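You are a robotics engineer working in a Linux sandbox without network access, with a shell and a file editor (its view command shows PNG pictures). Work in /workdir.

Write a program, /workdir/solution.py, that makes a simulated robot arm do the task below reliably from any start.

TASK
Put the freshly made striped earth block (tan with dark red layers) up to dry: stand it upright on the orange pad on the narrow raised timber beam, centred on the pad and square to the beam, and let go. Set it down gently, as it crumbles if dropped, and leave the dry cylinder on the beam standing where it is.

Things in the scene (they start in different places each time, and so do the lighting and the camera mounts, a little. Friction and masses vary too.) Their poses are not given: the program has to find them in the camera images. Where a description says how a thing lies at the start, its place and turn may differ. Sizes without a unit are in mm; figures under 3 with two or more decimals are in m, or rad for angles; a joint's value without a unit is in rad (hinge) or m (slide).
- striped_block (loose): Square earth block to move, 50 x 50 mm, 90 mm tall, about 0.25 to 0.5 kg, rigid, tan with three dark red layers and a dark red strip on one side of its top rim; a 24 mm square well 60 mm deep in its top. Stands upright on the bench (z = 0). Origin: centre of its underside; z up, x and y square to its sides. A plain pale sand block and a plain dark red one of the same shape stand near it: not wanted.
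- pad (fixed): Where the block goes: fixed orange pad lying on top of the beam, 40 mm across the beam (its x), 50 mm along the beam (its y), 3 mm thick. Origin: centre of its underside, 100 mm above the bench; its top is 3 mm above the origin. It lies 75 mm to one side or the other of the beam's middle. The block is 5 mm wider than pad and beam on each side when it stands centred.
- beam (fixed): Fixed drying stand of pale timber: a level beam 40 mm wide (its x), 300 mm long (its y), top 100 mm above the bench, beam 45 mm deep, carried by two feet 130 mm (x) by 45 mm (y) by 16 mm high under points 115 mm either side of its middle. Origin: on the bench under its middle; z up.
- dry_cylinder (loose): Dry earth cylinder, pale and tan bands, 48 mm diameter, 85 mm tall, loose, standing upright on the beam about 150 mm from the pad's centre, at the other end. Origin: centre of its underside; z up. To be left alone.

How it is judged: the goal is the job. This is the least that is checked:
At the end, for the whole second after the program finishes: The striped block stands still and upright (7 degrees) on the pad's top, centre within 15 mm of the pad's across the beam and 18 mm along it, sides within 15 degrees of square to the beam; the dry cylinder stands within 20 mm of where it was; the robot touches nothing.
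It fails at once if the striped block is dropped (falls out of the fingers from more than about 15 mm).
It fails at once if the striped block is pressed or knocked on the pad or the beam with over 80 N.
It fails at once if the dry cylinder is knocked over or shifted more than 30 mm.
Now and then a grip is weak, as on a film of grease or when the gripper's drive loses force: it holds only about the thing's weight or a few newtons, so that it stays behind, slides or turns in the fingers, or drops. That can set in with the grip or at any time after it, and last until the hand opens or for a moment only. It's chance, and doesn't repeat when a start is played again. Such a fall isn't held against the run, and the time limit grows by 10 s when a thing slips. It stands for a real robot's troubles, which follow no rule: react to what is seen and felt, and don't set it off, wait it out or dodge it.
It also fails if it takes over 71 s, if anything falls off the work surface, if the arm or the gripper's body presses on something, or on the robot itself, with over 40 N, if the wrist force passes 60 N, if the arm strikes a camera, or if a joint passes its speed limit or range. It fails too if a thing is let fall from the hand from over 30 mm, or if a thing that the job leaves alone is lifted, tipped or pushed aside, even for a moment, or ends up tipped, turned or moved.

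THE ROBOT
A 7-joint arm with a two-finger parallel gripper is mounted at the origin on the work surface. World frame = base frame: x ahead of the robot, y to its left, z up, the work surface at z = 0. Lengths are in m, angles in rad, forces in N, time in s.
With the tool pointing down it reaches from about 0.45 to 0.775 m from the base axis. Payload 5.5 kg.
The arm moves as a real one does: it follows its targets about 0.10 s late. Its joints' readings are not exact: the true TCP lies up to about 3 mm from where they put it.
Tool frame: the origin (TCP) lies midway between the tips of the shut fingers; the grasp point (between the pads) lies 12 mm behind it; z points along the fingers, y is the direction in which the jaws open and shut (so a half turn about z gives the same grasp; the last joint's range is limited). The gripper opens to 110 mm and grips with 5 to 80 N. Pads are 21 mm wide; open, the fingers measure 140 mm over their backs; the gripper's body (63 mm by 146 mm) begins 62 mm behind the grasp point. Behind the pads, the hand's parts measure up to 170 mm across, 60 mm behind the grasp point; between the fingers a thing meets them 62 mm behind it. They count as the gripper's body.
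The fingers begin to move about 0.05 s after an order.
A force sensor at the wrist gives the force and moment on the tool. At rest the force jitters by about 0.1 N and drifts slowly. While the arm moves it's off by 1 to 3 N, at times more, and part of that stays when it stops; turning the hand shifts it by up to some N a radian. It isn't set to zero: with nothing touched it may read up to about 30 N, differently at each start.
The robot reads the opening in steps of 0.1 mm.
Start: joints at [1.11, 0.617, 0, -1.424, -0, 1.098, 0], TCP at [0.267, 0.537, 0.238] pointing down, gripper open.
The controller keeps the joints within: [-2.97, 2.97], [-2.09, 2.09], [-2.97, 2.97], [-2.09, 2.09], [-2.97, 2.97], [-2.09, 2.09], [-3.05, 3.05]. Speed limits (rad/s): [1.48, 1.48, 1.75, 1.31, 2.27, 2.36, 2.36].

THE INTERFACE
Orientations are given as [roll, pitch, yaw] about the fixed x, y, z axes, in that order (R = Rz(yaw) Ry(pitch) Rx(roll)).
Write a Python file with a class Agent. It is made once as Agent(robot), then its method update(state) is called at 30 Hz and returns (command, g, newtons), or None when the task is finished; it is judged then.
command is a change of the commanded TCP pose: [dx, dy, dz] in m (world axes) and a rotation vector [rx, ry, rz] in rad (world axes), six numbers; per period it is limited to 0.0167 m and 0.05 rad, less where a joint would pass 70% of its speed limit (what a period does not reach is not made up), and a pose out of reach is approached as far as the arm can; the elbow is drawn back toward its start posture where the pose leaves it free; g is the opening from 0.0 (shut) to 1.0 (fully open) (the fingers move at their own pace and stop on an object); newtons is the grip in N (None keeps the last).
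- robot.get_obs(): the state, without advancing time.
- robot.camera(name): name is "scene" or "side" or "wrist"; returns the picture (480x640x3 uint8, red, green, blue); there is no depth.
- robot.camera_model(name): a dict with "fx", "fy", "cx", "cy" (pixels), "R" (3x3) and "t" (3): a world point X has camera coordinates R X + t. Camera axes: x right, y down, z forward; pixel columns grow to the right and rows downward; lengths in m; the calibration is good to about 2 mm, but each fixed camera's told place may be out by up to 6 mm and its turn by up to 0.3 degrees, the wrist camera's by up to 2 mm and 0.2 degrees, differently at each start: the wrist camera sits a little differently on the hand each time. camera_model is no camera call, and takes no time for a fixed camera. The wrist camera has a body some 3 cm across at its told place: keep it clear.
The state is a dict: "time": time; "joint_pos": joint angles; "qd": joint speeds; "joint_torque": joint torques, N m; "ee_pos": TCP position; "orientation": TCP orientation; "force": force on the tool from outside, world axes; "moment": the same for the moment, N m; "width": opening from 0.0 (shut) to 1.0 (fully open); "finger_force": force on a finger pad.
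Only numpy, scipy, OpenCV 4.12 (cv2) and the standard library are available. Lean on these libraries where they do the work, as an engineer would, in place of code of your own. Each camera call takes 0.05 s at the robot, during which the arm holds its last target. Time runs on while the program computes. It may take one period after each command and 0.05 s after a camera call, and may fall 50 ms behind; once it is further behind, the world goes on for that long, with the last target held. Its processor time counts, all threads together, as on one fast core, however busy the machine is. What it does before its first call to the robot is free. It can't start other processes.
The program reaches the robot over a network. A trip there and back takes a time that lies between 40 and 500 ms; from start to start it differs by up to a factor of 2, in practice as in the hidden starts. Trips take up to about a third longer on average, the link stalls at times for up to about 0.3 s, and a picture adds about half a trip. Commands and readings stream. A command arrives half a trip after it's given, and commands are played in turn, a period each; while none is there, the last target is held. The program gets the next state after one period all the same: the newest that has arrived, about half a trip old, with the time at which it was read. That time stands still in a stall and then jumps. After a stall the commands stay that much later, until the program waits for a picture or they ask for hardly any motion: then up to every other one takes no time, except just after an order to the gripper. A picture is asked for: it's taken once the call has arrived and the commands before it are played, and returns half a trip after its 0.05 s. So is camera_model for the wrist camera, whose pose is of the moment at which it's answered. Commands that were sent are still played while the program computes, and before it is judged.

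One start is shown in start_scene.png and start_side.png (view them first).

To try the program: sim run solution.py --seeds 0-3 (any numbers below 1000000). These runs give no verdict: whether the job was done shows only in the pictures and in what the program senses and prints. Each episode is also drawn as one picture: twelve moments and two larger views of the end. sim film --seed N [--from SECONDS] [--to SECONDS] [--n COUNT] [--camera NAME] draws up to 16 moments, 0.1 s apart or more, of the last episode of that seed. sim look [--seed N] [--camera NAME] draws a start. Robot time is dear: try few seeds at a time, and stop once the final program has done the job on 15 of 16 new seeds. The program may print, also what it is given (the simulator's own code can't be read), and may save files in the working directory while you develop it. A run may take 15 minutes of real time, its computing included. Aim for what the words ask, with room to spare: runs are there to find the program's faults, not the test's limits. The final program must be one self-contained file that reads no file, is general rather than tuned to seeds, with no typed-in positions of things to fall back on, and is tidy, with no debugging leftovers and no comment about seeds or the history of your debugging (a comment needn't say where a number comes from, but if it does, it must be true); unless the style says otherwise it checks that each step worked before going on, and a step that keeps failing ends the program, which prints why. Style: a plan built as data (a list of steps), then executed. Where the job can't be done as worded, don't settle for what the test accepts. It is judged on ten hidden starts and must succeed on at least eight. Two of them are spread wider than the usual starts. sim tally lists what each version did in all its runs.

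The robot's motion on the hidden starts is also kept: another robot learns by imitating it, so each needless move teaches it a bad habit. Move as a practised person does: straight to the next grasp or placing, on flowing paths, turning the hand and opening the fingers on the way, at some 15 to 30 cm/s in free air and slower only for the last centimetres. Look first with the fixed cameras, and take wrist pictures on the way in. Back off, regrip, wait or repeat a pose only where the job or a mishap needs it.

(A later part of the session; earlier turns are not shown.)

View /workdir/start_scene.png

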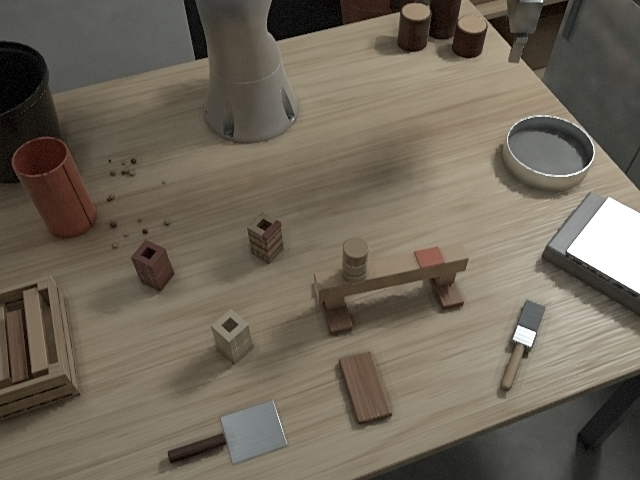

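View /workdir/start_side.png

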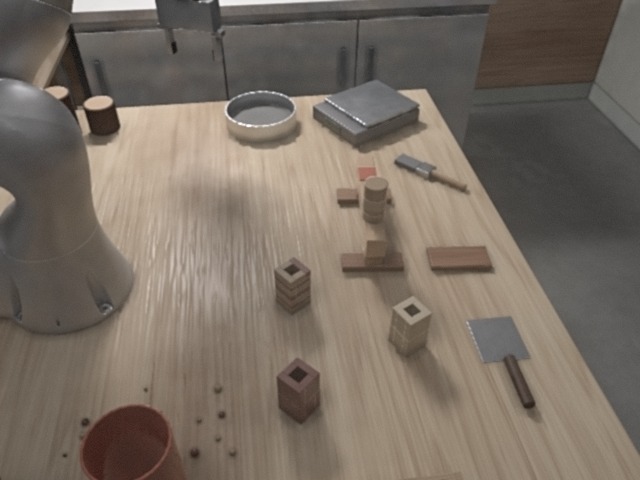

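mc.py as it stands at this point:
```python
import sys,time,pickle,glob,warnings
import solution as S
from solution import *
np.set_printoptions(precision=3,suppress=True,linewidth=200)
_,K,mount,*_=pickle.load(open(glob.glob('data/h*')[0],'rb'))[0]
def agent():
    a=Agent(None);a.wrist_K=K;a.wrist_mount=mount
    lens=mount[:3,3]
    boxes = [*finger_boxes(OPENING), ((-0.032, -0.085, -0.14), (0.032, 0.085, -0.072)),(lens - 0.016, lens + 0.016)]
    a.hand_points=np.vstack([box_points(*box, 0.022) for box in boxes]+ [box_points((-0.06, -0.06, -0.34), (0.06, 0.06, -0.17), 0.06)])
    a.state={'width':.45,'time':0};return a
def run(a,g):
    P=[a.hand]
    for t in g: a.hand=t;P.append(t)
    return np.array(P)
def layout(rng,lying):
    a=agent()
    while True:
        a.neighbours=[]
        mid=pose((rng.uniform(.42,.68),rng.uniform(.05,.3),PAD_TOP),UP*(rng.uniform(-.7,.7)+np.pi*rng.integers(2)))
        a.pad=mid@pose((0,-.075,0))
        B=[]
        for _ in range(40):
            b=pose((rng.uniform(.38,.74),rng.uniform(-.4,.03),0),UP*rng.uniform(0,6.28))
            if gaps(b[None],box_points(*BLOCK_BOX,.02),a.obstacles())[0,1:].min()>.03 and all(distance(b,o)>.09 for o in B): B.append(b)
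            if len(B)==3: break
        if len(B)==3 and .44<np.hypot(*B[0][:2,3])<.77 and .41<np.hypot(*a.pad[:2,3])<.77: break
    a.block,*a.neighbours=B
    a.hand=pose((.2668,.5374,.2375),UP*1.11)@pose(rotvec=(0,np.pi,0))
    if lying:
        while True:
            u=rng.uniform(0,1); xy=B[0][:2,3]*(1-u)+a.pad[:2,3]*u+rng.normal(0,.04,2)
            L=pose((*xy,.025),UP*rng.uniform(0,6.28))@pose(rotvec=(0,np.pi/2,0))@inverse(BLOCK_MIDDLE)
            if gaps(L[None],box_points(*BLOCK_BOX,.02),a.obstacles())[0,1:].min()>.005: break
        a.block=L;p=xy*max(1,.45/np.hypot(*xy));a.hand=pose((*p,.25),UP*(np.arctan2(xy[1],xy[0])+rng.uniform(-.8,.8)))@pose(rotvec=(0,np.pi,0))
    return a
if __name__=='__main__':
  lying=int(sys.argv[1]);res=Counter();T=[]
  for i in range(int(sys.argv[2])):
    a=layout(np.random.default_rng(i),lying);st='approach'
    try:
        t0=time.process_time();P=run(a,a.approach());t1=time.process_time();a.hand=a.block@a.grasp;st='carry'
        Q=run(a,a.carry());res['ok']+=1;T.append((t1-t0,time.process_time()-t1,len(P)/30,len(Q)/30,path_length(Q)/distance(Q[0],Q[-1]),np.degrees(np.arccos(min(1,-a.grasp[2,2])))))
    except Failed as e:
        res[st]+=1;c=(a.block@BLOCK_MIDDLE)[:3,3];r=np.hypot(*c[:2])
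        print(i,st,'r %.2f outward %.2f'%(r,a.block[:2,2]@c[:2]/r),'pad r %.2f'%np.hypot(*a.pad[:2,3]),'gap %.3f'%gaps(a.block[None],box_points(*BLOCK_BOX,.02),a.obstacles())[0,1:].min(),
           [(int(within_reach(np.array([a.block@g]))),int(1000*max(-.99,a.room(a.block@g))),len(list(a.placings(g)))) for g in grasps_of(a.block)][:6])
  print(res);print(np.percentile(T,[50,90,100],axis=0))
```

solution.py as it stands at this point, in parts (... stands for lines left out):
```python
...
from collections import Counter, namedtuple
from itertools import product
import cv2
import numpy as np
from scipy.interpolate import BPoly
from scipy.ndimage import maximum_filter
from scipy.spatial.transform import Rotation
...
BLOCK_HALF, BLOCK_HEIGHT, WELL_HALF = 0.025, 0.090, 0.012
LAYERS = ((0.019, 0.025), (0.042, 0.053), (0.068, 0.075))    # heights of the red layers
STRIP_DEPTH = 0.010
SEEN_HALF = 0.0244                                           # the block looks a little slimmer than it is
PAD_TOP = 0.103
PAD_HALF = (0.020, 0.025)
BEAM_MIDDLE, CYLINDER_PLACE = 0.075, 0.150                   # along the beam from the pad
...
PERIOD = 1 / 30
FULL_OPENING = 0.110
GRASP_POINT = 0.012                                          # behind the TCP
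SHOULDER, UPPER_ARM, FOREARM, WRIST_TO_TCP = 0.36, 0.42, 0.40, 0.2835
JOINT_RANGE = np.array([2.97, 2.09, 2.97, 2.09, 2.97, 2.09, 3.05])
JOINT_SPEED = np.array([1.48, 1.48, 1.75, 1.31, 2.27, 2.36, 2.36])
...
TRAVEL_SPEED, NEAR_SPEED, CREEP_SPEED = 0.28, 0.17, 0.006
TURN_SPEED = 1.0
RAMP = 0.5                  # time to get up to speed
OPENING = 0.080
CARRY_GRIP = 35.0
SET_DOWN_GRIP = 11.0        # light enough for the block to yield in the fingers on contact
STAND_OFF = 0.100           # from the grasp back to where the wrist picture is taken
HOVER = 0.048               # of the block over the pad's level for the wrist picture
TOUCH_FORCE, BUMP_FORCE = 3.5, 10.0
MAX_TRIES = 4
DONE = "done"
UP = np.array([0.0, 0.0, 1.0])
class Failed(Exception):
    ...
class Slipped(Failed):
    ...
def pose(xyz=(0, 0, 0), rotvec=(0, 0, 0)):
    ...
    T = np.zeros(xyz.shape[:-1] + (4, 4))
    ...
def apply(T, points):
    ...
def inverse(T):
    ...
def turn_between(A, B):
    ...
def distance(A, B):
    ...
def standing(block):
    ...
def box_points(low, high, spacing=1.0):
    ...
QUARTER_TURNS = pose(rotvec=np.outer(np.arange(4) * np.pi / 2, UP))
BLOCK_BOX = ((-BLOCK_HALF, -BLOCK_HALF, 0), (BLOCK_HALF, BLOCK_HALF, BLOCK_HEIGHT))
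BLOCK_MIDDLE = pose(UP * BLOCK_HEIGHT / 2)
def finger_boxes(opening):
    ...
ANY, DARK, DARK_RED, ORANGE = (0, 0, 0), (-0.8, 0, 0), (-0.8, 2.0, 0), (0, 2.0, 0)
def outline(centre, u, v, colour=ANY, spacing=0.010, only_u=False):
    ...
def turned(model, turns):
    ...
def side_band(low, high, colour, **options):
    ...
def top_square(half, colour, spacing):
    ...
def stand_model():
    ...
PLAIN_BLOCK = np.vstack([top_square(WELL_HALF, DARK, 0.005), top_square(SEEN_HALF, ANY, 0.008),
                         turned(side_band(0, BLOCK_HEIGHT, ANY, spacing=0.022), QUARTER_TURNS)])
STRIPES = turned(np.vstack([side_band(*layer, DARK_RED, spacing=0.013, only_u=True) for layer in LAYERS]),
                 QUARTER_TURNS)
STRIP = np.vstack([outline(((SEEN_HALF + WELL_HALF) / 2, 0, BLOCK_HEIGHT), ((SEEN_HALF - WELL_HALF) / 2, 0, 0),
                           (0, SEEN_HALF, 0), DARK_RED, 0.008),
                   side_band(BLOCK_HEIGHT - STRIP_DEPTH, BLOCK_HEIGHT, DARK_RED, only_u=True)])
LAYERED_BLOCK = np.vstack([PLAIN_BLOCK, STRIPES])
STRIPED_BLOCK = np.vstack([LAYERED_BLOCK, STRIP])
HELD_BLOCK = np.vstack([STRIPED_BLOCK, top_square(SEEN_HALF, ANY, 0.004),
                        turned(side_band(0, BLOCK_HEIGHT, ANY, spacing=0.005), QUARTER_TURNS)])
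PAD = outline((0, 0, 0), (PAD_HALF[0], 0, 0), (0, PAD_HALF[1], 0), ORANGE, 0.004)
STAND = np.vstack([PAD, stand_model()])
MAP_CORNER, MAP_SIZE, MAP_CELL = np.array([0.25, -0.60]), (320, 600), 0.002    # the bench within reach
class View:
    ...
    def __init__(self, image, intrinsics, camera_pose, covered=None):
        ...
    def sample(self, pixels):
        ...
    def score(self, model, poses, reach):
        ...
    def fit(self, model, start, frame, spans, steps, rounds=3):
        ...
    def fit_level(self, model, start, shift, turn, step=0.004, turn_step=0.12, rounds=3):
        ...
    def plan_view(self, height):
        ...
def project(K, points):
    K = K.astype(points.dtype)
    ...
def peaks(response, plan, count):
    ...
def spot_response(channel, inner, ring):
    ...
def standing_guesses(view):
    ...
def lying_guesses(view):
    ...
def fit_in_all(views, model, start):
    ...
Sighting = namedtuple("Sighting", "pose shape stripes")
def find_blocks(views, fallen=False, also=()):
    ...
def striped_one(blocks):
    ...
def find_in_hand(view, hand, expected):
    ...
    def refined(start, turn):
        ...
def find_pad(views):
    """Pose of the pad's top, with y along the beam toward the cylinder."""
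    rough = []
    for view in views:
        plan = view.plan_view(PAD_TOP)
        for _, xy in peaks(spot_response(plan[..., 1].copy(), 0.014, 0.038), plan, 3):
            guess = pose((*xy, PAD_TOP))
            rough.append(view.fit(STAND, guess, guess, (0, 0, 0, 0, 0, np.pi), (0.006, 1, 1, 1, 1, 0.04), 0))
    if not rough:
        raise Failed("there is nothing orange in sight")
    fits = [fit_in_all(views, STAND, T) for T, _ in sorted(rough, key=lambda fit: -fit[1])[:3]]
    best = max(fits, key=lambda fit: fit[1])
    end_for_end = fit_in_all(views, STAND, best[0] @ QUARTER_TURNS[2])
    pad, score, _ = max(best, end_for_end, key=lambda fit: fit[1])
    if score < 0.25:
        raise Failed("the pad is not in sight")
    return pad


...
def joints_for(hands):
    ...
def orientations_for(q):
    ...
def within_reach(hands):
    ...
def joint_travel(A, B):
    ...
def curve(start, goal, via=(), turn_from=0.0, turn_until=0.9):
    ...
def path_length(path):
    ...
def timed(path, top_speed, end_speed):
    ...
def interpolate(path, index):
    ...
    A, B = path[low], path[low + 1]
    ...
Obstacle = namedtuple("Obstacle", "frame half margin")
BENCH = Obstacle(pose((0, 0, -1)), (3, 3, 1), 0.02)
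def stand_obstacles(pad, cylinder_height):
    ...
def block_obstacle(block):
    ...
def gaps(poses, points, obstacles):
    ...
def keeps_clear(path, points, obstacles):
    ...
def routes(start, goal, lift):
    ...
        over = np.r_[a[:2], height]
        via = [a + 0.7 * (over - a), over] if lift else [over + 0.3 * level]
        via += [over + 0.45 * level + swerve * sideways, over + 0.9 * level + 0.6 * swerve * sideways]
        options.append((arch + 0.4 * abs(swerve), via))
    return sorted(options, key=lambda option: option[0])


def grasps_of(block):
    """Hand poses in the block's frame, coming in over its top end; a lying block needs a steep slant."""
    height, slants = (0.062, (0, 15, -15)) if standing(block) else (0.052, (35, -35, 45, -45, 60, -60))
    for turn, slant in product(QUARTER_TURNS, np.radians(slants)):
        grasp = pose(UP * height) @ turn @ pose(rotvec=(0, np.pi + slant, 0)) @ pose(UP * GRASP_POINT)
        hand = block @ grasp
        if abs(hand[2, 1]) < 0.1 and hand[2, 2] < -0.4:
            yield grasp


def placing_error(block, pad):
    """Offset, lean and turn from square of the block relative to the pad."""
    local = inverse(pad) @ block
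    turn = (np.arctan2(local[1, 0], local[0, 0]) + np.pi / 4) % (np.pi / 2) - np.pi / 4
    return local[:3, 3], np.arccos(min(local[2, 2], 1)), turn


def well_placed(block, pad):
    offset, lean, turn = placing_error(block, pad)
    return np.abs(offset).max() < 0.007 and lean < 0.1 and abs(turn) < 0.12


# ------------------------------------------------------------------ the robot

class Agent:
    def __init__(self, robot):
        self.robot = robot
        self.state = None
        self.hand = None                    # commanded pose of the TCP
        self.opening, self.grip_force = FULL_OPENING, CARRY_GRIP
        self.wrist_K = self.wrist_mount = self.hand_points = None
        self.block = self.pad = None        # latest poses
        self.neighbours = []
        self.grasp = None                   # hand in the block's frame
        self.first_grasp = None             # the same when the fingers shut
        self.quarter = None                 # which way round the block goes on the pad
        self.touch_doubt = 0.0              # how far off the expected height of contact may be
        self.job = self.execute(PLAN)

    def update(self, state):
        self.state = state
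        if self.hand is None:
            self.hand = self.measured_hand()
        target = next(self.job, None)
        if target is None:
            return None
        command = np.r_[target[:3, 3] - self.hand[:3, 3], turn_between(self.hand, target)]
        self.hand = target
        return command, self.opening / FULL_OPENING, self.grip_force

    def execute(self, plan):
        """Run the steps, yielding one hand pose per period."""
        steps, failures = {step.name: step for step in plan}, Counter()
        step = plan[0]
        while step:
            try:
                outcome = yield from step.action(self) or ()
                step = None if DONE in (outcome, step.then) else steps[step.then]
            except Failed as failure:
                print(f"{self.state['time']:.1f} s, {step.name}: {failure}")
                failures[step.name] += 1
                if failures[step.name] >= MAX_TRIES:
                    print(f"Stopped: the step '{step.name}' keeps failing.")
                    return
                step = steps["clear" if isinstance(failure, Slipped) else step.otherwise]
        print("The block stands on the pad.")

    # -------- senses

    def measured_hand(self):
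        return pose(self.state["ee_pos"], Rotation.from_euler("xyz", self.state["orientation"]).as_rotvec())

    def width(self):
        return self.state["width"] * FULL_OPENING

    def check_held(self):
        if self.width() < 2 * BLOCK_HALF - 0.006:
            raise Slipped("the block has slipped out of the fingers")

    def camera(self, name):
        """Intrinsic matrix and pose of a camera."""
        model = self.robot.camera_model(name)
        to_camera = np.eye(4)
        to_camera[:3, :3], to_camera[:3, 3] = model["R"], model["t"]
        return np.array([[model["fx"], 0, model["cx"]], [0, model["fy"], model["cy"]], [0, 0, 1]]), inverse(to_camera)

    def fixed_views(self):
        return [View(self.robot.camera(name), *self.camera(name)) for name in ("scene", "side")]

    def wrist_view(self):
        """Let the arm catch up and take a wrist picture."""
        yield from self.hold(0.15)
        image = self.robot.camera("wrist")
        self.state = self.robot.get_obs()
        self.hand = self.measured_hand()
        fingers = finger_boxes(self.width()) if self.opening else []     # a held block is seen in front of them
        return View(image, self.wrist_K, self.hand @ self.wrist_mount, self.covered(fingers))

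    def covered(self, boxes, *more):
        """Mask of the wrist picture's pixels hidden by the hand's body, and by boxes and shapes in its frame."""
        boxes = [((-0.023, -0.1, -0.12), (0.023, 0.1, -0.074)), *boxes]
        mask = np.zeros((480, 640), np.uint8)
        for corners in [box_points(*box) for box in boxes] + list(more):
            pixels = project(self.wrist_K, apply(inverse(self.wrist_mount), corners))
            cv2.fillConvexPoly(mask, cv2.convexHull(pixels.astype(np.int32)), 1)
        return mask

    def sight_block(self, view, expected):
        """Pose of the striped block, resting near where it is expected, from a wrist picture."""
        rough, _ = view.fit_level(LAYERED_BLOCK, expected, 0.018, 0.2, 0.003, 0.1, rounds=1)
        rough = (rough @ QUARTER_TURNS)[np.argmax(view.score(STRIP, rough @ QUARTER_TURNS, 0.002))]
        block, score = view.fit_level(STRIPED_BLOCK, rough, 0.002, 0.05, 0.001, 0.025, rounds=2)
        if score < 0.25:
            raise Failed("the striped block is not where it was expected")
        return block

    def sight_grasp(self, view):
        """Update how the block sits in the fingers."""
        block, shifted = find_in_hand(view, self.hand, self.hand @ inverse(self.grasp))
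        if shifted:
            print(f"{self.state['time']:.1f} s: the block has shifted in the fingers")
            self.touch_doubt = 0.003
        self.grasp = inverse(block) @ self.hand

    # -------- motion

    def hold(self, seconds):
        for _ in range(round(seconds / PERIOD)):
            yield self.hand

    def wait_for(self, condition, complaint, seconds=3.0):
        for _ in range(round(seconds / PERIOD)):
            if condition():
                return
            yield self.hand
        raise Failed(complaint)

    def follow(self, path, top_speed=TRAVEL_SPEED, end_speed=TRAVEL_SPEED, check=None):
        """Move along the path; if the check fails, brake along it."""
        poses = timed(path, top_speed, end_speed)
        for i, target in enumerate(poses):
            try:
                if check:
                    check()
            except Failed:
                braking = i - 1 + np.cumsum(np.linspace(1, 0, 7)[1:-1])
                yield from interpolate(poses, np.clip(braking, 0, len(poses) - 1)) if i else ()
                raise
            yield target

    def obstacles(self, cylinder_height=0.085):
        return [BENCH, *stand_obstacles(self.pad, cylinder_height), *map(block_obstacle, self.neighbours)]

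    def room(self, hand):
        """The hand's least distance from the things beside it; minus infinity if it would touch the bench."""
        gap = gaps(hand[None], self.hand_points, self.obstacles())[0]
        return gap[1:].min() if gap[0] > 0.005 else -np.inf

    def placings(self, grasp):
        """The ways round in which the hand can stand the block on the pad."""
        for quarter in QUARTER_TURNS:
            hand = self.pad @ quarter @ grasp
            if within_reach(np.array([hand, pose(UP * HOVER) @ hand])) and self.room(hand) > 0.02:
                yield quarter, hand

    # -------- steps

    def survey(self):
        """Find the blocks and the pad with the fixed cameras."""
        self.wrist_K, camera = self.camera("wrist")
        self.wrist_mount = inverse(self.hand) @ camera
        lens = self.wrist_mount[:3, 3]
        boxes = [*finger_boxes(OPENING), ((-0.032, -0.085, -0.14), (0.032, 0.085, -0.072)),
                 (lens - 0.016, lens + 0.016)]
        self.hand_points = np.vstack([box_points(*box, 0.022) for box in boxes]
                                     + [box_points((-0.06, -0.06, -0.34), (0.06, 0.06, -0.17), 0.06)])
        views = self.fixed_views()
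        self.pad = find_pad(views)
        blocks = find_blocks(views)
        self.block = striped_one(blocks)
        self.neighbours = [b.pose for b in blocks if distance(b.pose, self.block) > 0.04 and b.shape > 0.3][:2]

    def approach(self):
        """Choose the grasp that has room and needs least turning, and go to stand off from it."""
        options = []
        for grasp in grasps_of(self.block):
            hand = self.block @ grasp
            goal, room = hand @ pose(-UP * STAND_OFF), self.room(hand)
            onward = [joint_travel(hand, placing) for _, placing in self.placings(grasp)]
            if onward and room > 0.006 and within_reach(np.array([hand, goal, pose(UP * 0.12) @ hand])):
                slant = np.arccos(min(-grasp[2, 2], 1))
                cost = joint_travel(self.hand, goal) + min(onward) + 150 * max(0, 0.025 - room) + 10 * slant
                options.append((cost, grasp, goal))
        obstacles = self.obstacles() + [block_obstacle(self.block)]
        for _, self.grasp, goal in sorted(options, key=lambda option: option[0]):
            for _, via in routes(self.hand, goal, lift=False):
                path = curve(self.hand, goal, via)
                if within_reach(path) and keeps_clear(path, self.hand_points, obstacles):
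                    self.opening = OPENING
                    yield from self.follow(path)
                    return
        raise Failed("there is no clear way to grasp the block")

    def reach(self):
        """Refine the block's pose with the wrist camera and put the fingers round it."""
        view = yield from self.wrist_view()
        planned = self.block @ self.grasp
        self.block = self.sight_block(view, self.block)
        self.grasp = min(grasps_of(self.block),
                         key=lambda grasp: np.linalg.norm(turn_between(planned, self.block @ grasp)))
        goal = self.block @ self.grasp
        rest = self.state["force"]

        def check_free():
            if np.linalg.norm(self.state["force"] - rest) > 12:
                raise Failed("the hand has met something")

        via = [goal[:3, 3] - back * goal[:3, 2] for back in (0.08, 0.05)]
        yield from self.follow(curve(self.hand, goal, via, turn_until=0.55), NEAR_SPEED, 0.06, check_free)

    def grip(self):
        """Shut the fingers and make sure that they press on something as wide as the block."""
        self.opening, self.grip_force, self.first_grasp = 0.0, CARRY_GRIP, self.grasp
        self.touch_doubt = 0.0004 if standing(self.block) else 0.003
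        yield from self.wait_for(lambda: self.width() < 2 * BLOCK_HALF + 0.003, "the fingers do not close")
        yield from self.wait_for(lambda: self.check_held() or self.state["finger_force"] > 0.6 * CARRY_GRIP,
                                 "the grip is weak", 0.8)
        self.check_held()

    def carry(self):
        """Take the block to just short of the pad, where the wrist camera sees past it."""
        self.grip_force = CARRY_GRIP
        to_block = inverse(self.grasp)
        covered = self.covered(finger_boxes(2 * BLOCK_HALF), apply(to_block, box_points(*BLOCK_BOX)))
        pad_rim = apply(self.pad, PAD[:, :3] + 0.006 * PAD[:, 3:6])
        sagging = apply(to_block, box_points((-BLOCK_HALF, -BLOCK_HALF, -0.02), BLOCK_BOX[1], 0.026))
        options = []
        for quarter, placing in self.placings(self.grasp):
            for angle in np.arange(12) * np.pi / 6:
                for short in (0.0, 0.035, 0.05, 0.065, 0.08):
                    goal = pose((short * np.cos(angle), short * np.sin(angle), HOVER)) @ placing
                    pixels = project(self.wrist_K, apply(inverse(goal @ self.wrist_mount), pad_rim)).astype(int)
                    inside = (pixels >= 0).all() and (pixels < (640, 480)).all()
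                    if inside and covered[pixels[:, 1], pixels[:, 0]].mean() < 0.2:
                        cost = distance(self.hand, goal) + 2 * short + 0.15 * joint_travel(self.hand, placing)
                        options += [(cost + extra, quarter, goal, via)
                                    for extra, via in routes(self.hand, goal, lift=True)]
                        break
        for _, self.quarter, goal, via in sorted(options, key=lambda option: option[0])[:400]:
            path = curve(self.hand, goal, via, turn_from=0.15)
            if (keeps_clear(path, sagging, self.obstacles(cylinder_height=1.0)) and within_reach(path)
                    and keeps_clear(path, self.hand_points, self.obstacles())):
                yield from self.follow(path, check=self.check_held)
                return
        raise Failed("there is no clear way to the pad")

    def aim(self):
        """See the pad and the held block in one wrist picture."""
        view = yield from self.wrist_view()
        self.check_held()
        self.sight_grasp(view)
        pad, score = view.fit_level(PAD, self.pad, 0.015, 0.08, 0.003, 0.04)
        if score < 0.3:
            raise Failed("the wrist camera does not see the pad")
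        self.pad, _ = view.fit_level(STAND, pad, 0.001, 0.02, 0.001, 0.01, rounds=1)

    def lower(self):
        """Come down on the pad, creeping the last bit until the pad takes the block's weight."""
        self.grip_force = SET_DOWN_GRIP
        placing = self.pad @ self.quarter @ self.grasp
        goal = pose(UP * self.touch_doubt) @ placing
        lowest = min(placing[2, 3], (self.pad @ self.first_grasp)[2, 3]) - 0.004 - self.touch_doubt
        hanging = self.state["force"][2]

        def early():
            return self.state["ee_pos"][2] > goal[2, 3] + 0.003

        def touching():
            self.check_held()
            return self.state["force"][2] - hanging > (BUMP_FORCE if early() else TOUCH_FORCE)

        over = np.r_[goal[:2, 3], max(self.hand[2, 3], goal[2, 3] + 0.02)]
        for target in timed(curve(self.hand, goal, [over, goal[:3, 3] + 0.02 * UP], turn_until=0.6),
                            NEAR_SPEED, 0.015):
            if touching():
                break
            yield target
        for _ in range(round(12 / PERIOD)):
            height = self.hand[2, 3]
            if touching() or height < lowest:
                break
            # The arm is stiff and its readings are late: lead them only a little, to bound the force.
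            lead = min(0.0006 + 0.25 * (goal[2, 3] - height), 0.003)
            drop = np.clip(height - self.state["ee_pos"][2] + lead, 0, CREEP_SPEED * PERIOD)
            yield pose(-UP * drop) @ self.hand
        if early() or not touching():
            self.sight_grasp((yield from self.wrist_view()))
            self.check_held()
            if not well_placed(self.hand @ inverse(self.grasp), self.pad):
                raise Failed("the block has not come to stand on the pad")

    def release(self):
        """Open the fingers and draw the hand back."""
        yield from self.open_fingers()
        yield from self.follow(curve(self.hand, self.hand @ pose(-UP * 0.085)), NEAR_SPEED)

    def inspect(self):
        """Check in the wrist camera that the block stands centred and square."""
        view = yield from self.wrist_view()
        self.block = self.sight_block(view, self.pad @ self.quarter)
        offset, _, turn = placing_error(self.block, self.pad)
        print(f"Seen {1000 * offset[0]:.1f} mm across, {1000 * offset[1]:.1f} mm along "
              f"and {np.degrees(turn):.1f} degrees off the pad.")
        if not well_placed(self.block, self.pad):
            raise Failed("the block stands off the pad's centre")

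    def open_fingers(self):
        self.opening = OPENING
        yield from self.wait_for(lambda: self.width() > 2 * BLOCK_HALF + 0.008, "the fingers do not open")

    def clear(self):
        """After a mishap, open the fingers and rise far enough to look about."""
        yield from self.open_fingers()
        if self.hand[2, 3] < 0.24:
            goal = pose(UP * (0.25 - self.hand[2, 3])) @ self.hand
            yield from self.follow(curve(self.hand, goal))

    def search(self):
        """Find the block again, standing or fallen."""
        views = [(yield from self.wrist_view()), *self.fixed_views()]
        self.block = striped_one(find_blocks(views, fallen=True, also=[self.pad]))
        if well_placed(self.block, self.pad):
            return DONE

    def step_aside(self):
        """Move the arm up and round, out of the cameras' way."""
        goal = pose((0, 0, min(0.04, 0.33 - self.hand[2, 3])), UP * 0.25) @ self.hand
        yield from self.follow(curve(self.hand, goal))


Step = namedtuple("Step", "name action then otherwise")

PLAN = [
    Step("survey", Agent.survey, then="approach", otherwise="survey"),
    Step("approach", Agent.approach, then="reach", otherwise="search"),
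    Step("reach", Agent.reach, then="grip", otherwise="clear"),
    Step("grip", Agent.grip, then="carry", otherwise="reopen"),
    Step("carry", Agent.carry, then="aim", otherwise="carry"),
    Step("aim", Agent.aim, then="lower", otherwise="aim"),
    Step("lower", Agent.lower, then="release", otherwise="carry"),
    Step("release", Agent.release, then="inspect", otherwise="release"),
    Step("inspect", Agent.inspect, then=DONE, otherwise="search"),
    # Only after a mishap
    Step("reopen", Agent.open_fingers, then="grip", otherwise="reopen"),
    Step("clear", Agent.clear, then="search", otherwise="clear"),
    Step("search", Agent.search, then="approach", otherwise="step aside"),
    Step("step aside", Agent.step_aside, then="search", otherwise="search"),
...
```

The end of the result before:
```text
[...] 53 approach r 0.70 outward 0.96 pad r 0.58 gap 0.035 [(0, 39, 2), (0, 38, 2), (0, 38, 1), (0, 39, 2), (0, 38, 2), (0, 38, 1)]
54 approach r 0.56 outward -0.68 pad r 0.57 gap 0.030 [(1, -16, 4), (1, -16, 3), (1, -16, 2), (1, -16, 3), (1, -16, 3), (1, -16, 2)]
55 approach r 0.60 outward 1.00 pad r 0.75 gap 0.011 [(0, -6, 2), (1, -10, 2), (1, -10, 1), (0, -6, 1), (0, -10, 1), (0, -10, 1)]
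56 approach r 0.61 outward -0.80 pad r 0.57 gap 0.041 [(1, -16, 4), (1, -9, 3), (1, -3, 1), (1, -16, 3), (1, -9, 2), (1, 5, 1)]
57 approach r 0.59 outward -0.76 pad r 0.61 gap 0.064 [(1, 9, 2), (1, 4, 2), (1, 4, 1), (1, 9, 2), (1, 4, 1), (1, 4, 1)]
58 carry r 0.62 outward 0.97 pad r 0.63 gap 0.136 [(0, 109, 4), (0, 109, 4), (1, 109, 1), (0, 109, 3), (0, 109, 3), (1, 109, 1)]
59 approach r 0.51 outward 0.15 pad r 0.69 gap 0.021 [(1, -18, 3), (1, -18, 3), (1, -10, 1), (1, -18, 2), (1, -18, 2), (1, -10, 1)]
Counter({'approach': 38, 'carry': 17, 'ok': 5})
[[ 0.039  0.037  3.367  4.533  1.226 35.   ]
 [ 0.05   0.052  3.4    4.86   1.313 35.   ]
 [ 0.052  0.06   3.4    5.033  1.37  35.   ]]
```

```bash
cd /workdir; cat > mc2.py <<'E'
from mc import *
kc,wr=S.keeps_clear,S.within_reach
for ly,i in [(0,3)]+[(1,i) for i in (1,6,13,20,23,28,29,30,33,35,47)]:
    a=layout(np.random.default_rng(i),ly);run(a,a.approach());a.hand=a.block@a.grasp;C=Counter()
    def k2(p,pts,o):
        r=kc(p,pts,o);gap=gaps(p[::2],pts,o);bad=np.nonzero(~(gap > np.min([[x.margin for x in o], gap[0], gap[-1]], 0) - 0.003).all(0))[0]
        C[(len(pts),tuple(map(int,bad)))]+=1;return r
    def w2(p):
        r=wr(p)
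        if len(p)>5 and not r: q=joints_for(p);C['reach',bool((q[:,5]<.25).any()),tuple(map(int,np.nonzero((abs(q)>JOINT_RANGE-.04).any(0))[0]))]+=1
        return r
    S.keeps_clear,S.within_reach=k2,w2
    try: run(a,a.carry())
    except Failed: pass
    S.keeps_clear,S.within_reach=kc,wr
    print(i,'slant %.0f'%np.degrees(np.arccos(min(1,-a.grasp[2,2]))),'cam z %.2f'%(a.block@a.grasp@mount)[2,3],dict(C))
E
OMP_NUM_THREADS=1 python mc2.py; sed -n 1,60p solution.py | cat -A | head -20
```

```text
3 slant 0 cam z 0.19 {(50, (4,)): 251, (50, ()): 118, ('reach', False, (3,)): 118, (50, (1, 4)): 10, (50, (4, 5)): 10, (50, (1, 4, 5)): 11}
1 slant 35 cam z 0.04 {(50, (4,)): 41, (50, (1, 4)): 3, (50, ()): 12, ('reach', False, (5,)): 12}
6 slant 35 cam z 0.04 {}
13 slant 35 cam z 0.04 {}
20 slant 60 cam z 0.10 {}
23 slant 45 cam z 0.07 {}
28 slant 60 cam z 0.10 {}
29 slant 45 cam z 0.07 {}
30 slant 35 cam z 0.04 {}
33 slant 60 cam z 0.10 {}
35 slant 45 cam z 0.07 {}
47 slant 35 cam z 0.04 {}
"""Stand the striped earth block on the orange pad of the drying beam.$
$
Things are found by fitting edge models of them to the pictures: first in the$
fixed cameras, then in the wrist camera on the way in.  The job is the list PLAN$
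at the end of the file; each step checks its result and names the step to go on$
with if the check fails.  Poses are 4x4 matrices, units are m, rad, N and s.$
"""$
from collections import Counter, namedtuple$
from itertools import product$
$
import cv2$
import numpy as np$
from scipy.interpolate import BPoly$
from scipy.ndimage import maximum_filter$
from scipy.spatial.transform import Rotation$
$
cv2.setNumThreads(1)$
$
# The things$
BLOCK_HALF, BLOCK_HEIGHT, WELL_HALF = 0.025, 0.090, 0.012$
```

```bash
cd /workdir; python - <<'E'
s=open('solution.py').read()
def rep(a,b,n=1):
    global s
    assert s.count(a)==n,a
    s=s.replace(a,b)
def between(a,b,new):
    global s
    i=s.index(a);j=s.index(b,i);s=s[:i]+new+s[j:]
between("def grasps_of(","def placing_error(",'''def grasps_of(block, height, slants, shallow=0.0):
    """Hand poses in the block's frame, slanted from its axis by so many degrees, that come from above."""
    for turn, slant in product(QUARTER_TURNS, np.radians(slants)):
        grasp = pose(UP * height) @ turn @ pose(rotvec=(0, np.pi + slant, 0)) @ pose(UP * (GRASP_POINT - shallow))
        hand = block @ grasp
        if abs(hand[2, 1]) < 0.1 and hand[2, 2] < -0.4:
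            yield grasp


def placing_grasps(block):
    """Grasps that can stand the block on the pad.

    A lying block is taken at a slant over its top end, with the camera where it will see the pad.
    """
    return grasps_of(block, 0.062, (0, 15, -15)) if standing(block) else grasps_of(block, 0.052, (-35, -45, -60))


def shifting_grasps(block):
    """Grasps that can only move a lying block about the bench."""
    return grasps_of(block, BLOCK_HEIGHT / 2, (90, -90, 70, -70, 110, -110), shallow=0.015)


''')
between("    def placings(self","    # -------- steps",'''    def fits(self, hand, least_room):
        """Whether the hand can be at this pose, come in to it and lift from it."""
        poses = np.array([hand, hand @ pose(-UP * STAND_OFF), pose(UP * HOVER) @ hand])
        return within_reach(poses) and self.room(hand) > least_room

    def placings(self, grasp):
        """The ways round in which the hand can stand the block on the pad."""
        hands = [(quarter, self.pad @ quarter @ grasp) for quarter in QUARTER_TURNS]
        return [(quarter, hand) for quarter, hand in hands if self.fits(hand, 0.02)]

    def way_to_block(self, grasp):
        """A clear path for the empty hand to where it stands off from the grasp, or None."""
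        goal = self.block @ grasp @ pose(-UP * STAND_OFF)
        obstacles = self.obstacles() + [block_obstacle(self.block)]
        paths = (curve(self.hand, goal, via) for _, via in routes(self.hand, goal, lift=False))
        return next((path for path in paths
                     if within_reach(path) and keeps_clear(path, self.hand_points, obstacles)), None)

    def way_with_block(self, start, grasp, goals):
        """The cheapest clear path to one of the goals, given as (cost, tag, pose), and its tag; or None.

        It allows for the block sliding down, and goes round the cylinder rather than over it if it can.
        """
        sagging = apply(inverse(grasp), box_points((-BLOCK_HALF, -BLOCK_HALF, -0.02), BLOCK_BOX[1], 0.026))
        options = sorted(((cost + extra, tag, goal, via) for cost, tag, goal in goals
                          for extra, via in routes(start, goal, lift=True)), key=lambda option: option[0])
        around, over = self.obstacles(cylinder_height=1.0), self.obstacles()
        for obstacles, choice in ((around, options[:200]), (over, options[::3])):
            for _, tag, goal, via in choice:
                path = curve(start, goal, via, turn_from=0.15)
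                if (keeps_clear(path, sagging, obstacles) and within_reach(path)
                        and keeps_clear(path, self.hand_points, over)):
                    return path, tag
        return None

    def way_to_pad(self, start, grasp):
        """A path to just short of the pad, where the wrist camera sees past the block, and the way round."""
        covered = self.covered(finger_boxes(2 * BLOCK_HALF), apply(inverse(grasp), box_points(*BLOCK_BOX)))
        pad_rim = apply(self.pad, PAD[:, :3] + 0.006 * PAD[:, 3:6])
        goals = []
        for (quarter, placing), angle in product(self.placings(grasp), np.arange(12) * np.pi / 6):
            for short in (0.035, 0.05, 0.065, 0.08):
                goal = pose((short * np.cos(angle), short * np.sin(angle), HOVER)) @ placing
                pixels = project(self.wrist_K, apply(inverse(goal @ self.wrist_mount), pad_rim)).astype(int)
                inside = (pixels >= 0).all() and (pixels < (640, 480)).all()
                if inside and covered[pixels[:, 1], pixels[:, 0]].mean() < 0.2:
                    cost = distance(start, goal) + 2 * short + 0.15 * joint_travel(start, placing)
                    goals.append((cost, quarter, goal))
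                    break
        return self.way_with_block(start, grasp, goals)

    def way_to_spot(self, start, grasp, spot):
        return self.way_with_block(start, grasp, [(0, None, pose(UP * HOVER) @ spot @ grasp)])

    def ranked(self, grasps):
        """The grasps that fit, those first that have room, little slant and need least turning."""
        def cost(grasp):
            hand = self.block @ grasp
            onward = min((joint_travel(hand, placing) for _, placing in self.placings(grasp)), default=0)
            slant = np.arccos(min(-hand[2, 2], 1))
            return joint_travel(self.hand, hand) + onward + 150 * max(0, 0.025 - self.room(hand)) + 10 * slant

        return sorted((grasp for grasp in grasps if self.fits(self.block @ grasp, 0.005)), key=cost)

    def free_spot(self, grasp):
        """A pose near by to which the lying block can be shifted, and from which it can go on the pad."""
        middle = (self.block @ BLOCK_MIDDLE)[:3, 3]
        bearing = np.arctan2(middle[1], middle[0])
        spots = [pose((r * np.cos(a), r * np.sin(a), middle[2]), UP * turn) @ pose(-middle) @ self.block
                 for r, a, turn in product((0.5, 0.56, 0.62, 0.67), bearing + 0.12 * np.arange(-5, 6),
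                                           np.pi / 6 * np.arange(-5, 7))]
        spots.sort(key=lambda spot: distance(spot, self.block) + 0.04 * np.linalg.norm(turn_between(spot, self.block)))
        points = box_points(*BLOCK_BOX, 0.026)
        free = gaps(np.array(spots), points, self.obstacles()[1:]).min(1) > 0.04
        for spot in np.array(spots)[free]:
            if (self.fits(spot @ grasp, 0.02)
                    and any(self.fits(spot @ second, 0.03) and self.way_to_pad(spot @ second, second)
                            for second in placing_grasps(spot))
                    and self.way_to_spot(self.block @ grasp, grasp, spot)):
                return spot
        return None

    def set_down(self, placing, lowest):
        """Come down, creeping the last bit; returns whether the weight was taken up at the expected height."""
        self.grip_force = SET_DOWN_GRIP
        goal = pose(UP * self.touch_doubt) @ placing
        hanging = self.state["force"][2]

        def early():
            return self.state["ee_pos"][2] > goal[2, 3] + 0.003

        def touching():
            self.check_held()
            return self.state["force"][2] - hanging > (BUMP_FORCE if early() else TOUCH_FORCE)

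        via = [np.r_[goal[:2, 3], max(self.hand[2, 3], goal[2, 3] + 0.02)], goal[:3, 3] + 0.02 * UP]
        for target in timed(curve(self.hand, goal, via, turn_until=0.6), NEAR_SPEED, 0.015):
            if touching():
                break
            yield target
        for _ in range(round(12 / PERIOD)):
            height = self.hand[2, 3]
            if touching() or height < lowest - 0.004 - self.touch_doubt:
                break
            # The arm is stiff and its readings are late: lead them only a little, to bound the force.
            lead = min(0.0006 + 0.25 * (goal[2, 3] - height), 0.003)
            drop = np.clip(height - self.state["ee_pos"][2] + lead, 0, CREEP_SPEED * PERIOD)
            yield pose(-UP * drop) @ self.hand
        return touching() and not early()

''')
between("    def approach(self):","    def reach(self):",'''    def approach(self):
        """Choose a grasp and go to stand off from it; a block that lies awkwardly is to be shifted first."""
        self.spot = None
        for self.grasp in self.ranked(placing_grasps(self.block)):
            path = self.way_to_block(self.grasp)
            if path is not None and self.way_to_pad(self.block @ self.grasp, self.grasp):
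                break
        else:
            for self.grasp in [] if standing(self.block) else self.ranked(shifting_grasps(self.block)):
                path = self.way_to_block(self.grasp)
                self.spot = None if path is None else self.free_spot(self.grasp)
                if self.spot is not None:
                    break
            else:
                raise Failed("there is no clear way to grasp the block")
        self.opening = OPENING
        yield from self.follow(path)

''')
rep('''        planned = self.block @ self.grasp
        self.block = self.sight_block(view, self.block)
        self.grasp = min(grasps_of(self.block),
                         key=lambda grasp: np.linalg.norm(turn_between(planned, self.block @ grasp)))
''','''        self.block, quarter = self.sight_block(view, self.block)
        self.grasp = inverse(quarter) @ self.grasp
        if self.spot is not None:
            self.spot = self.spot @ quarter
''')
rep('''"""Pose of the striped block, resting near where it is expected, from a wrist picture."""''','''"""Pose of the striped block resting near where it is expected, and the quarter turn to its rim strip."""''')
rep('''        rough = (rough @ QUARTER_TURNS)[np.argmax(view.score(STRIP, rough @ QUARTER_TURNS, 0.002))]
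        block, score = view.fit_level(STRIPED_BLOCK, rough, ''','''        quarter = QUARTER_TURNS[np.argmax(view.score(STRIP, rough @ QUARTER_TURNS, 0.002))]
        block, score = view.fit_level(STRIPED_BLOCK, rough @ quarter, ''')
rep('''        if score < 0.25:
            raise Failed("the striped block is not where it was expected")
        return block
''','''        if score < 0.22:
            raise Failed("the striped block is not where it was expected")
        return block, quarter
''')
rep("self.block = self.sight_block(view, self.pad @ self.quarter)","self.block, _ = self.sight_block(view, self.pad @ self.quarter)")
rep('''"the grip is weak", 0.8)
        self.check_held()
''','''"the grip is weak", 0.8)
        return None if self.spot is None else "shift"
''')
between("    def carry(self):","    def aim(self):",'''    def carry(self):
        """Take the block to just short of the pad."""
        self.grip_force = CARRY_GRIP
        way = self.way_to_pad(self.hand, self.grasp)
        if not way:
            raise Failed("there is no clear way to the pad")
        path, self.quarter = way
        yield from self.follow(path, check=self.check_held)

''')
between("    def lower(self):","    def release(self):",'''    def lower(self):
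        """Set the block on the pad; if the contact is not as expected, see how it stands."""
        placing = self.pad @ self.quarter @ self.grasp
        lowest = min(placing[2, 3], (self.pad @ self.first_grasp)[2, 3])
        if not (yield from self.set_down(placing, lowest)):
            view = yield from self.wrist_view()
            self.check_held()
            self.sight_grasp(view)
            if not well_placed(self.hand @ inverse(self.grasp), self.pad):
                raise Failed("the block has not come to stand on the pad")

''')
rep('''    def step_aside(self):''','''    def shift(self):
        """Lay the fallen block where there is room to take it at a slant."""
        way = self.way_to_spot(self.hand, self.grasp, self.spot)
        if not way:
            raise Failed("there is no clear way to the free spot")
        yield from self.follow(way[0], check=self.check_held)
        yield from self.hold(0.6)           # for a force reading at rest
        placing = self.spot @ self.grasp
        if not (yield from self.set_down(placing, placing[2, 3])):
            raise Failed("the block did not meet the bench as expected")
        self.block = self.spot
        yield from self.release()

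    def step_aside(self):''')
rep('''    Step("step aside",''','''    Step("shift", Agent.shift, then="approach", otherwise="clear"),
    Step("step aside",''')
rep('''then="aim", otherwise="carry")''','''then="aim", otherwise=None)''')
rep('''                step = None if DONE in (outcome, step.then) else steps[step.then]
''','''                step = steps.get(outcome or step.then)
''')
rep('''                if failures[step.name] >= MAX_TRIES:
                    print(f"Stopped: the step '{step.name}' keeps failing.")
                    return
                step = steps["clear" if isinstance(failure, Slipped) else step.otherwise]
''','''                remedy = "clear" if isinstance(failure, Slipped) else step.otherwise
                if remedy is None or failures[step.name] >= MAX_TRIES:
                    print(f"Stopped: the step '{step.name}' cannot be done: {failure}.")
                    return
                step = steps[remedy]
''')
rep('''"""Run the steps, yielding one hand pose per period."""''','''"""Run the steps, yielding one hand pose per period; a step may return the name of the next."""''')
rep("        self.touch_doubt = 0.0  ","        self.spot = None                    # where a fallen block is to be shifted to\n        self.touch_doubt = 0.0  ")
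open('solution.py','w').write(s)
m=open('mc.py').read()
m=m.replace("a.hand=a.block@a.grasp;st='carry'","""a.hand=a.block@a.grasp;st='carry'
        if a.spot is not None:
            res['shifted']+=1;a.block=a.spot;a.hand=a.spot@a.grasp@pose(-UP*.085);st='second';run(a,a.approach());a.hand=a.block@a.grasp
            if a.spot is not None: res['twice']+=1""").replace("for g in grasps_of(a.block)]","for g in (shifting_grasps if lying else placing_grasps)(a.block)]")
open('mc.py','w').write(m)
E
export OMP_NUM_THREADS=1; python mc.py 0 200 & python mc.py 1 80 > l.txt; wait; cat l.txt
```

```text
Counter({'ok': 200})
[[ 0.206  0.089  3.567  2.333  1.192  0.   ]
 [ 0.416  0.29   4.033  3.1    1.304  0.   ]
 [ 1.144  1.192  4.433  4.033  1.646 15.   ]]
0 approach r 0.69 outward -0.73 pad r 0.54 gap 0.055 [(1, 40, 0), (1, -16, 0), (1, 61, 0), (1, 40, 0), (1, -16, 0), (1, 61, 0)]
2 approach r 0.61 outward 0.76 pad r 0.52 gap 0.014 [(1, -3, 0), (1, 4, 1), (1, -14, 0), (1, -3, 0), (1, 4, 1), (1, -14, 0)]
3 approach r 0.41 outward -0.41 pad r 0.45 gap 0.010 [(0, -2, 0), (0, -15, 1), (1, 3, 0), (0, -2, 0), (0, -15, 1), (1, 3, 0)]
6 approach r 0.75 outward -0.71 pad r 0.61 gap 0.102 [(1, 98, 0), (1, 72, 0), (0, 102, 0), (1, 98, 0), (1, 72, 0), (0, 102, 0)]
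7 approach r 0.51 outward 0.61 pad r 0.65 gap 0.065 [(1, 21, 0), (1, 6, 1), (1, 32, 0), (1, 21, 0), (1, 6, 1), (1, 32, 0)]
9 approach r 0.75 outward -0.79 pad r 0.61 gap 0.039 [(1, -2, 0), (1, -11, 1), (0, 14, 0), (1, -2, 0), (1, -11, 1), (0, 14, 0)]
10 approach r 0.59 outward -0.22 pad r 0.66 gap 0.033 [(1, -3, 0), (1, -11, 1), (1, -20, 0), (1, -2, 0), (1, -11, 1), (1, -20, 0)]
11 approach r 0.47 outward -0.94 pad r 0.51 gap 0.035 [(1, -3, 0), (0, -11, 1), (1, 3, 0), (1, -3, 0), (0, -11, 1), (1, 3, 0)]
13 approach r 0.73 outward -0.46 pad r 0.58 gap 0.069 [(1, 24, 0), (1, 24, 1), (1, 26, 0), (1, 24, 0), (1, 24, 1), (1, 26, 0)]
16 approach r 0.66 outward -0.71 pad r 0.65 gap 0.015 [(1, 12, 1), (1, -16, 1), (1, -3, 0), (1, 12, 1), (1, -16, 1), (1, -3, 0)]
18 approach r 0.58 outward 0.78 pad r 0.53 gap 0.006 [(1, -3, 0), (1, 3, 1), (1, -11, 0), (1, -3, 0), (1, 3, 1), (1, -11, 0)]
26 approach r 0.72 outward 0.84 pad r 0.51 gap 0.115 [(1, 123, 0), (1, 144, 0), (1, 86, 0), (1, 95, 0), (1, 144, 0), (1, 45, 0)]
28 approach r 0.54 outward -0.02 pad r 0.70 gap 0.115 [(1, 94, 0), (1, 48, 0), (1, 140, 0), (1, 118, 0), (1, 85, 0), (1, 140, 0)]
30 approach r 0.64 outward -0.84 pad r 0.57 gap 0.095 [(1, 56, 1), (1, 39, 1), (1, 65, 0), (1, 56, 1), (1, 39, 1), (1, 65, 0)]
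32 approach r 0.56 outward 0.16 pad r 0.46 gap 0.033 [(1, 12, 0), (1, 9, 1), (1, 15, 0), (1, 12, 0), (1, 9, 1), (1, 15, 0)]
36 approach r 0.59 outward 0.34 pad r 0.48 gap 0.068 [(1, 52, 0), (1, 28, 1), (1, 52, 0), (1, 52, 0), (1, 28, 1), (1, 23, 0)]
37 approach r 0.49 outward -0.53 pad r 0.70 gap 0.077 [(1, 72, 1), (1, 95, 1), (1, 43, 0), (1, 72, 1), (1, 95, 1), (1, 43, 0)]
38 approach r 0.57 outward 0.55 pad r 0.63 gap 0.059 [(1, 23, 0), (1, 10, 0), (1, 27, 0), (1, 23, 0), (1, 21, 0), (1, 27, 0)]
43 approach r 0.59 outward -0.68 pad r 0.54 gap 0.007 [(1, -8, 0), (1, -16, 1), (1, -7, 0), (1, -8, 0), (1, -16, 1), (1, -7, 0)]
44 approach r 0.47 outward -0.87 pad r 0.44 gap 0.035 [(1, -3, 0), (0, -2, 1), (1, -3, 0), (1, -2, 0), (0, -2, 1), (1, -3, 0)]
45 approach r 0.55 outward -0.26 pad r 0.60 gap 0.005 [(1, 10, 0), (1, 19, 1), (1, -9, 0), (1, 10, 0), (1, 19, 1), (1, -13, 0)]
46 approach r 0.52 outward -0.07 pad r 0.47 gap 0.007 [(1, -12, 0), (1, -3, 1), (1, -12, 0), (1, -12, 0), (1, -3, 1), (1, -12, 0)]
47 approach r 0.53 outward 0.66 pad r 0.64 gap 0.078 [(1, 36, 0), (1, 49, 1), (1, 35, 0), (1, 36, 0), (1, 49, 1), (1, 35, 0)]
49 approach r 0.73 outward 0.67 pad r 0.59 gap 0.179 [(1, 154, 0), (1, 124, 0), (1, 181, 0), (1, 156, 0), (1, 127, 0), (1, 181, 0)]
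52 approach r 0.46 outward -0.58 pad r 0.64 gap 0.174 [(1, 121, 0), (0, 136, 0), (1, 111, 0), (1, 121, 0), (0, 136, 0), (1, 111, 0)]
53 approach r 0.70 outward 0.96 pad r 0.58 gap 0.035 [(1, 24, 0), (1, 40, 1), (1, -18, 0), (1, -2, 0), (1, 40, 1), (1, -20, 0)]
54 approach r 0.56 outward -0.68 pad r 0.57 gap 0.030 [(1, -7, 1), (1, -16, 1), (1, -14, 0), (1, -7, 1), (1, -16, 1), (1, -14, 0)]
55 approach r 0.60 outward 1.00 pad r 0.75 gap 0.011 [(1, -7, 1), (1, -8, 1), (0, -8, 0), (0, -7, 1), (0, -8, 1), (0, -8, 0)]
57 approach r 0.59 outward -0.76 pad r 0.61 gap 0.064 [(1, 11, 0), (1, 8, 1), (1, 26, 0), (1, 11, 0), (1, 8, 1), (1, 23, 0)]
60 approach r 0.70 outward 0.98 pad r 0.56 gap 0.144 [(1, 97, 0), (1, 116, 0), (1, 83, 0), (1, 97, 1), (1, 116, 0), (1, 83, 0)]
62 approach r 0.65 outward -0.95 pad r 0.63 gap 0.095 [(1, 52, 0), (1, 33, 1), (1, 72, 0), (1, 52, 0), (1, 33, 1), (1, 72, 0)]
65 approach r 0.59 outward 0.73 pad r 0.51 gap 0.055 [(1, 55, 0), (1, 65, 0), (1, 3, 0), (1, 41, 0), (1, 65, 0), (1, 3, 0)]
66 approach r 0.54 outward 0.12 pad r 0.76 gap 0.010 [(1, 11, 1), (1, -11, 1), (1, 29, 0), (1, 11, 1), (1, -11, 1), (1, 29, 0)]
67 approach r 0.56 outward 0.64 pad r 0.55 gap 0.021 [(1, -2, 0), (1, -11, 1), (1, 4, 0), (1, -3, 0), (1, -11, 1), (1, 4, 0)]
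71 approach r 0.49 outward 0.96 pad r 0.52 gap 0.046 [(1, 9, 0), (1, 7, 1), (0, 9, 0), (1, 9, 0), (1, 7, 1), (0, 9, 0)]
Counter({'ok': 45, 'approach': 35, 'shifted': 35})
[[ 0.218  0.136  1.467  4.167  1.218 35.   ]
 [ 0.445  0.268  2.98   4.987  1.342 35.   ]
 [ 7.248  0.342  3.567  5.3    1.568 35.   ]]
```

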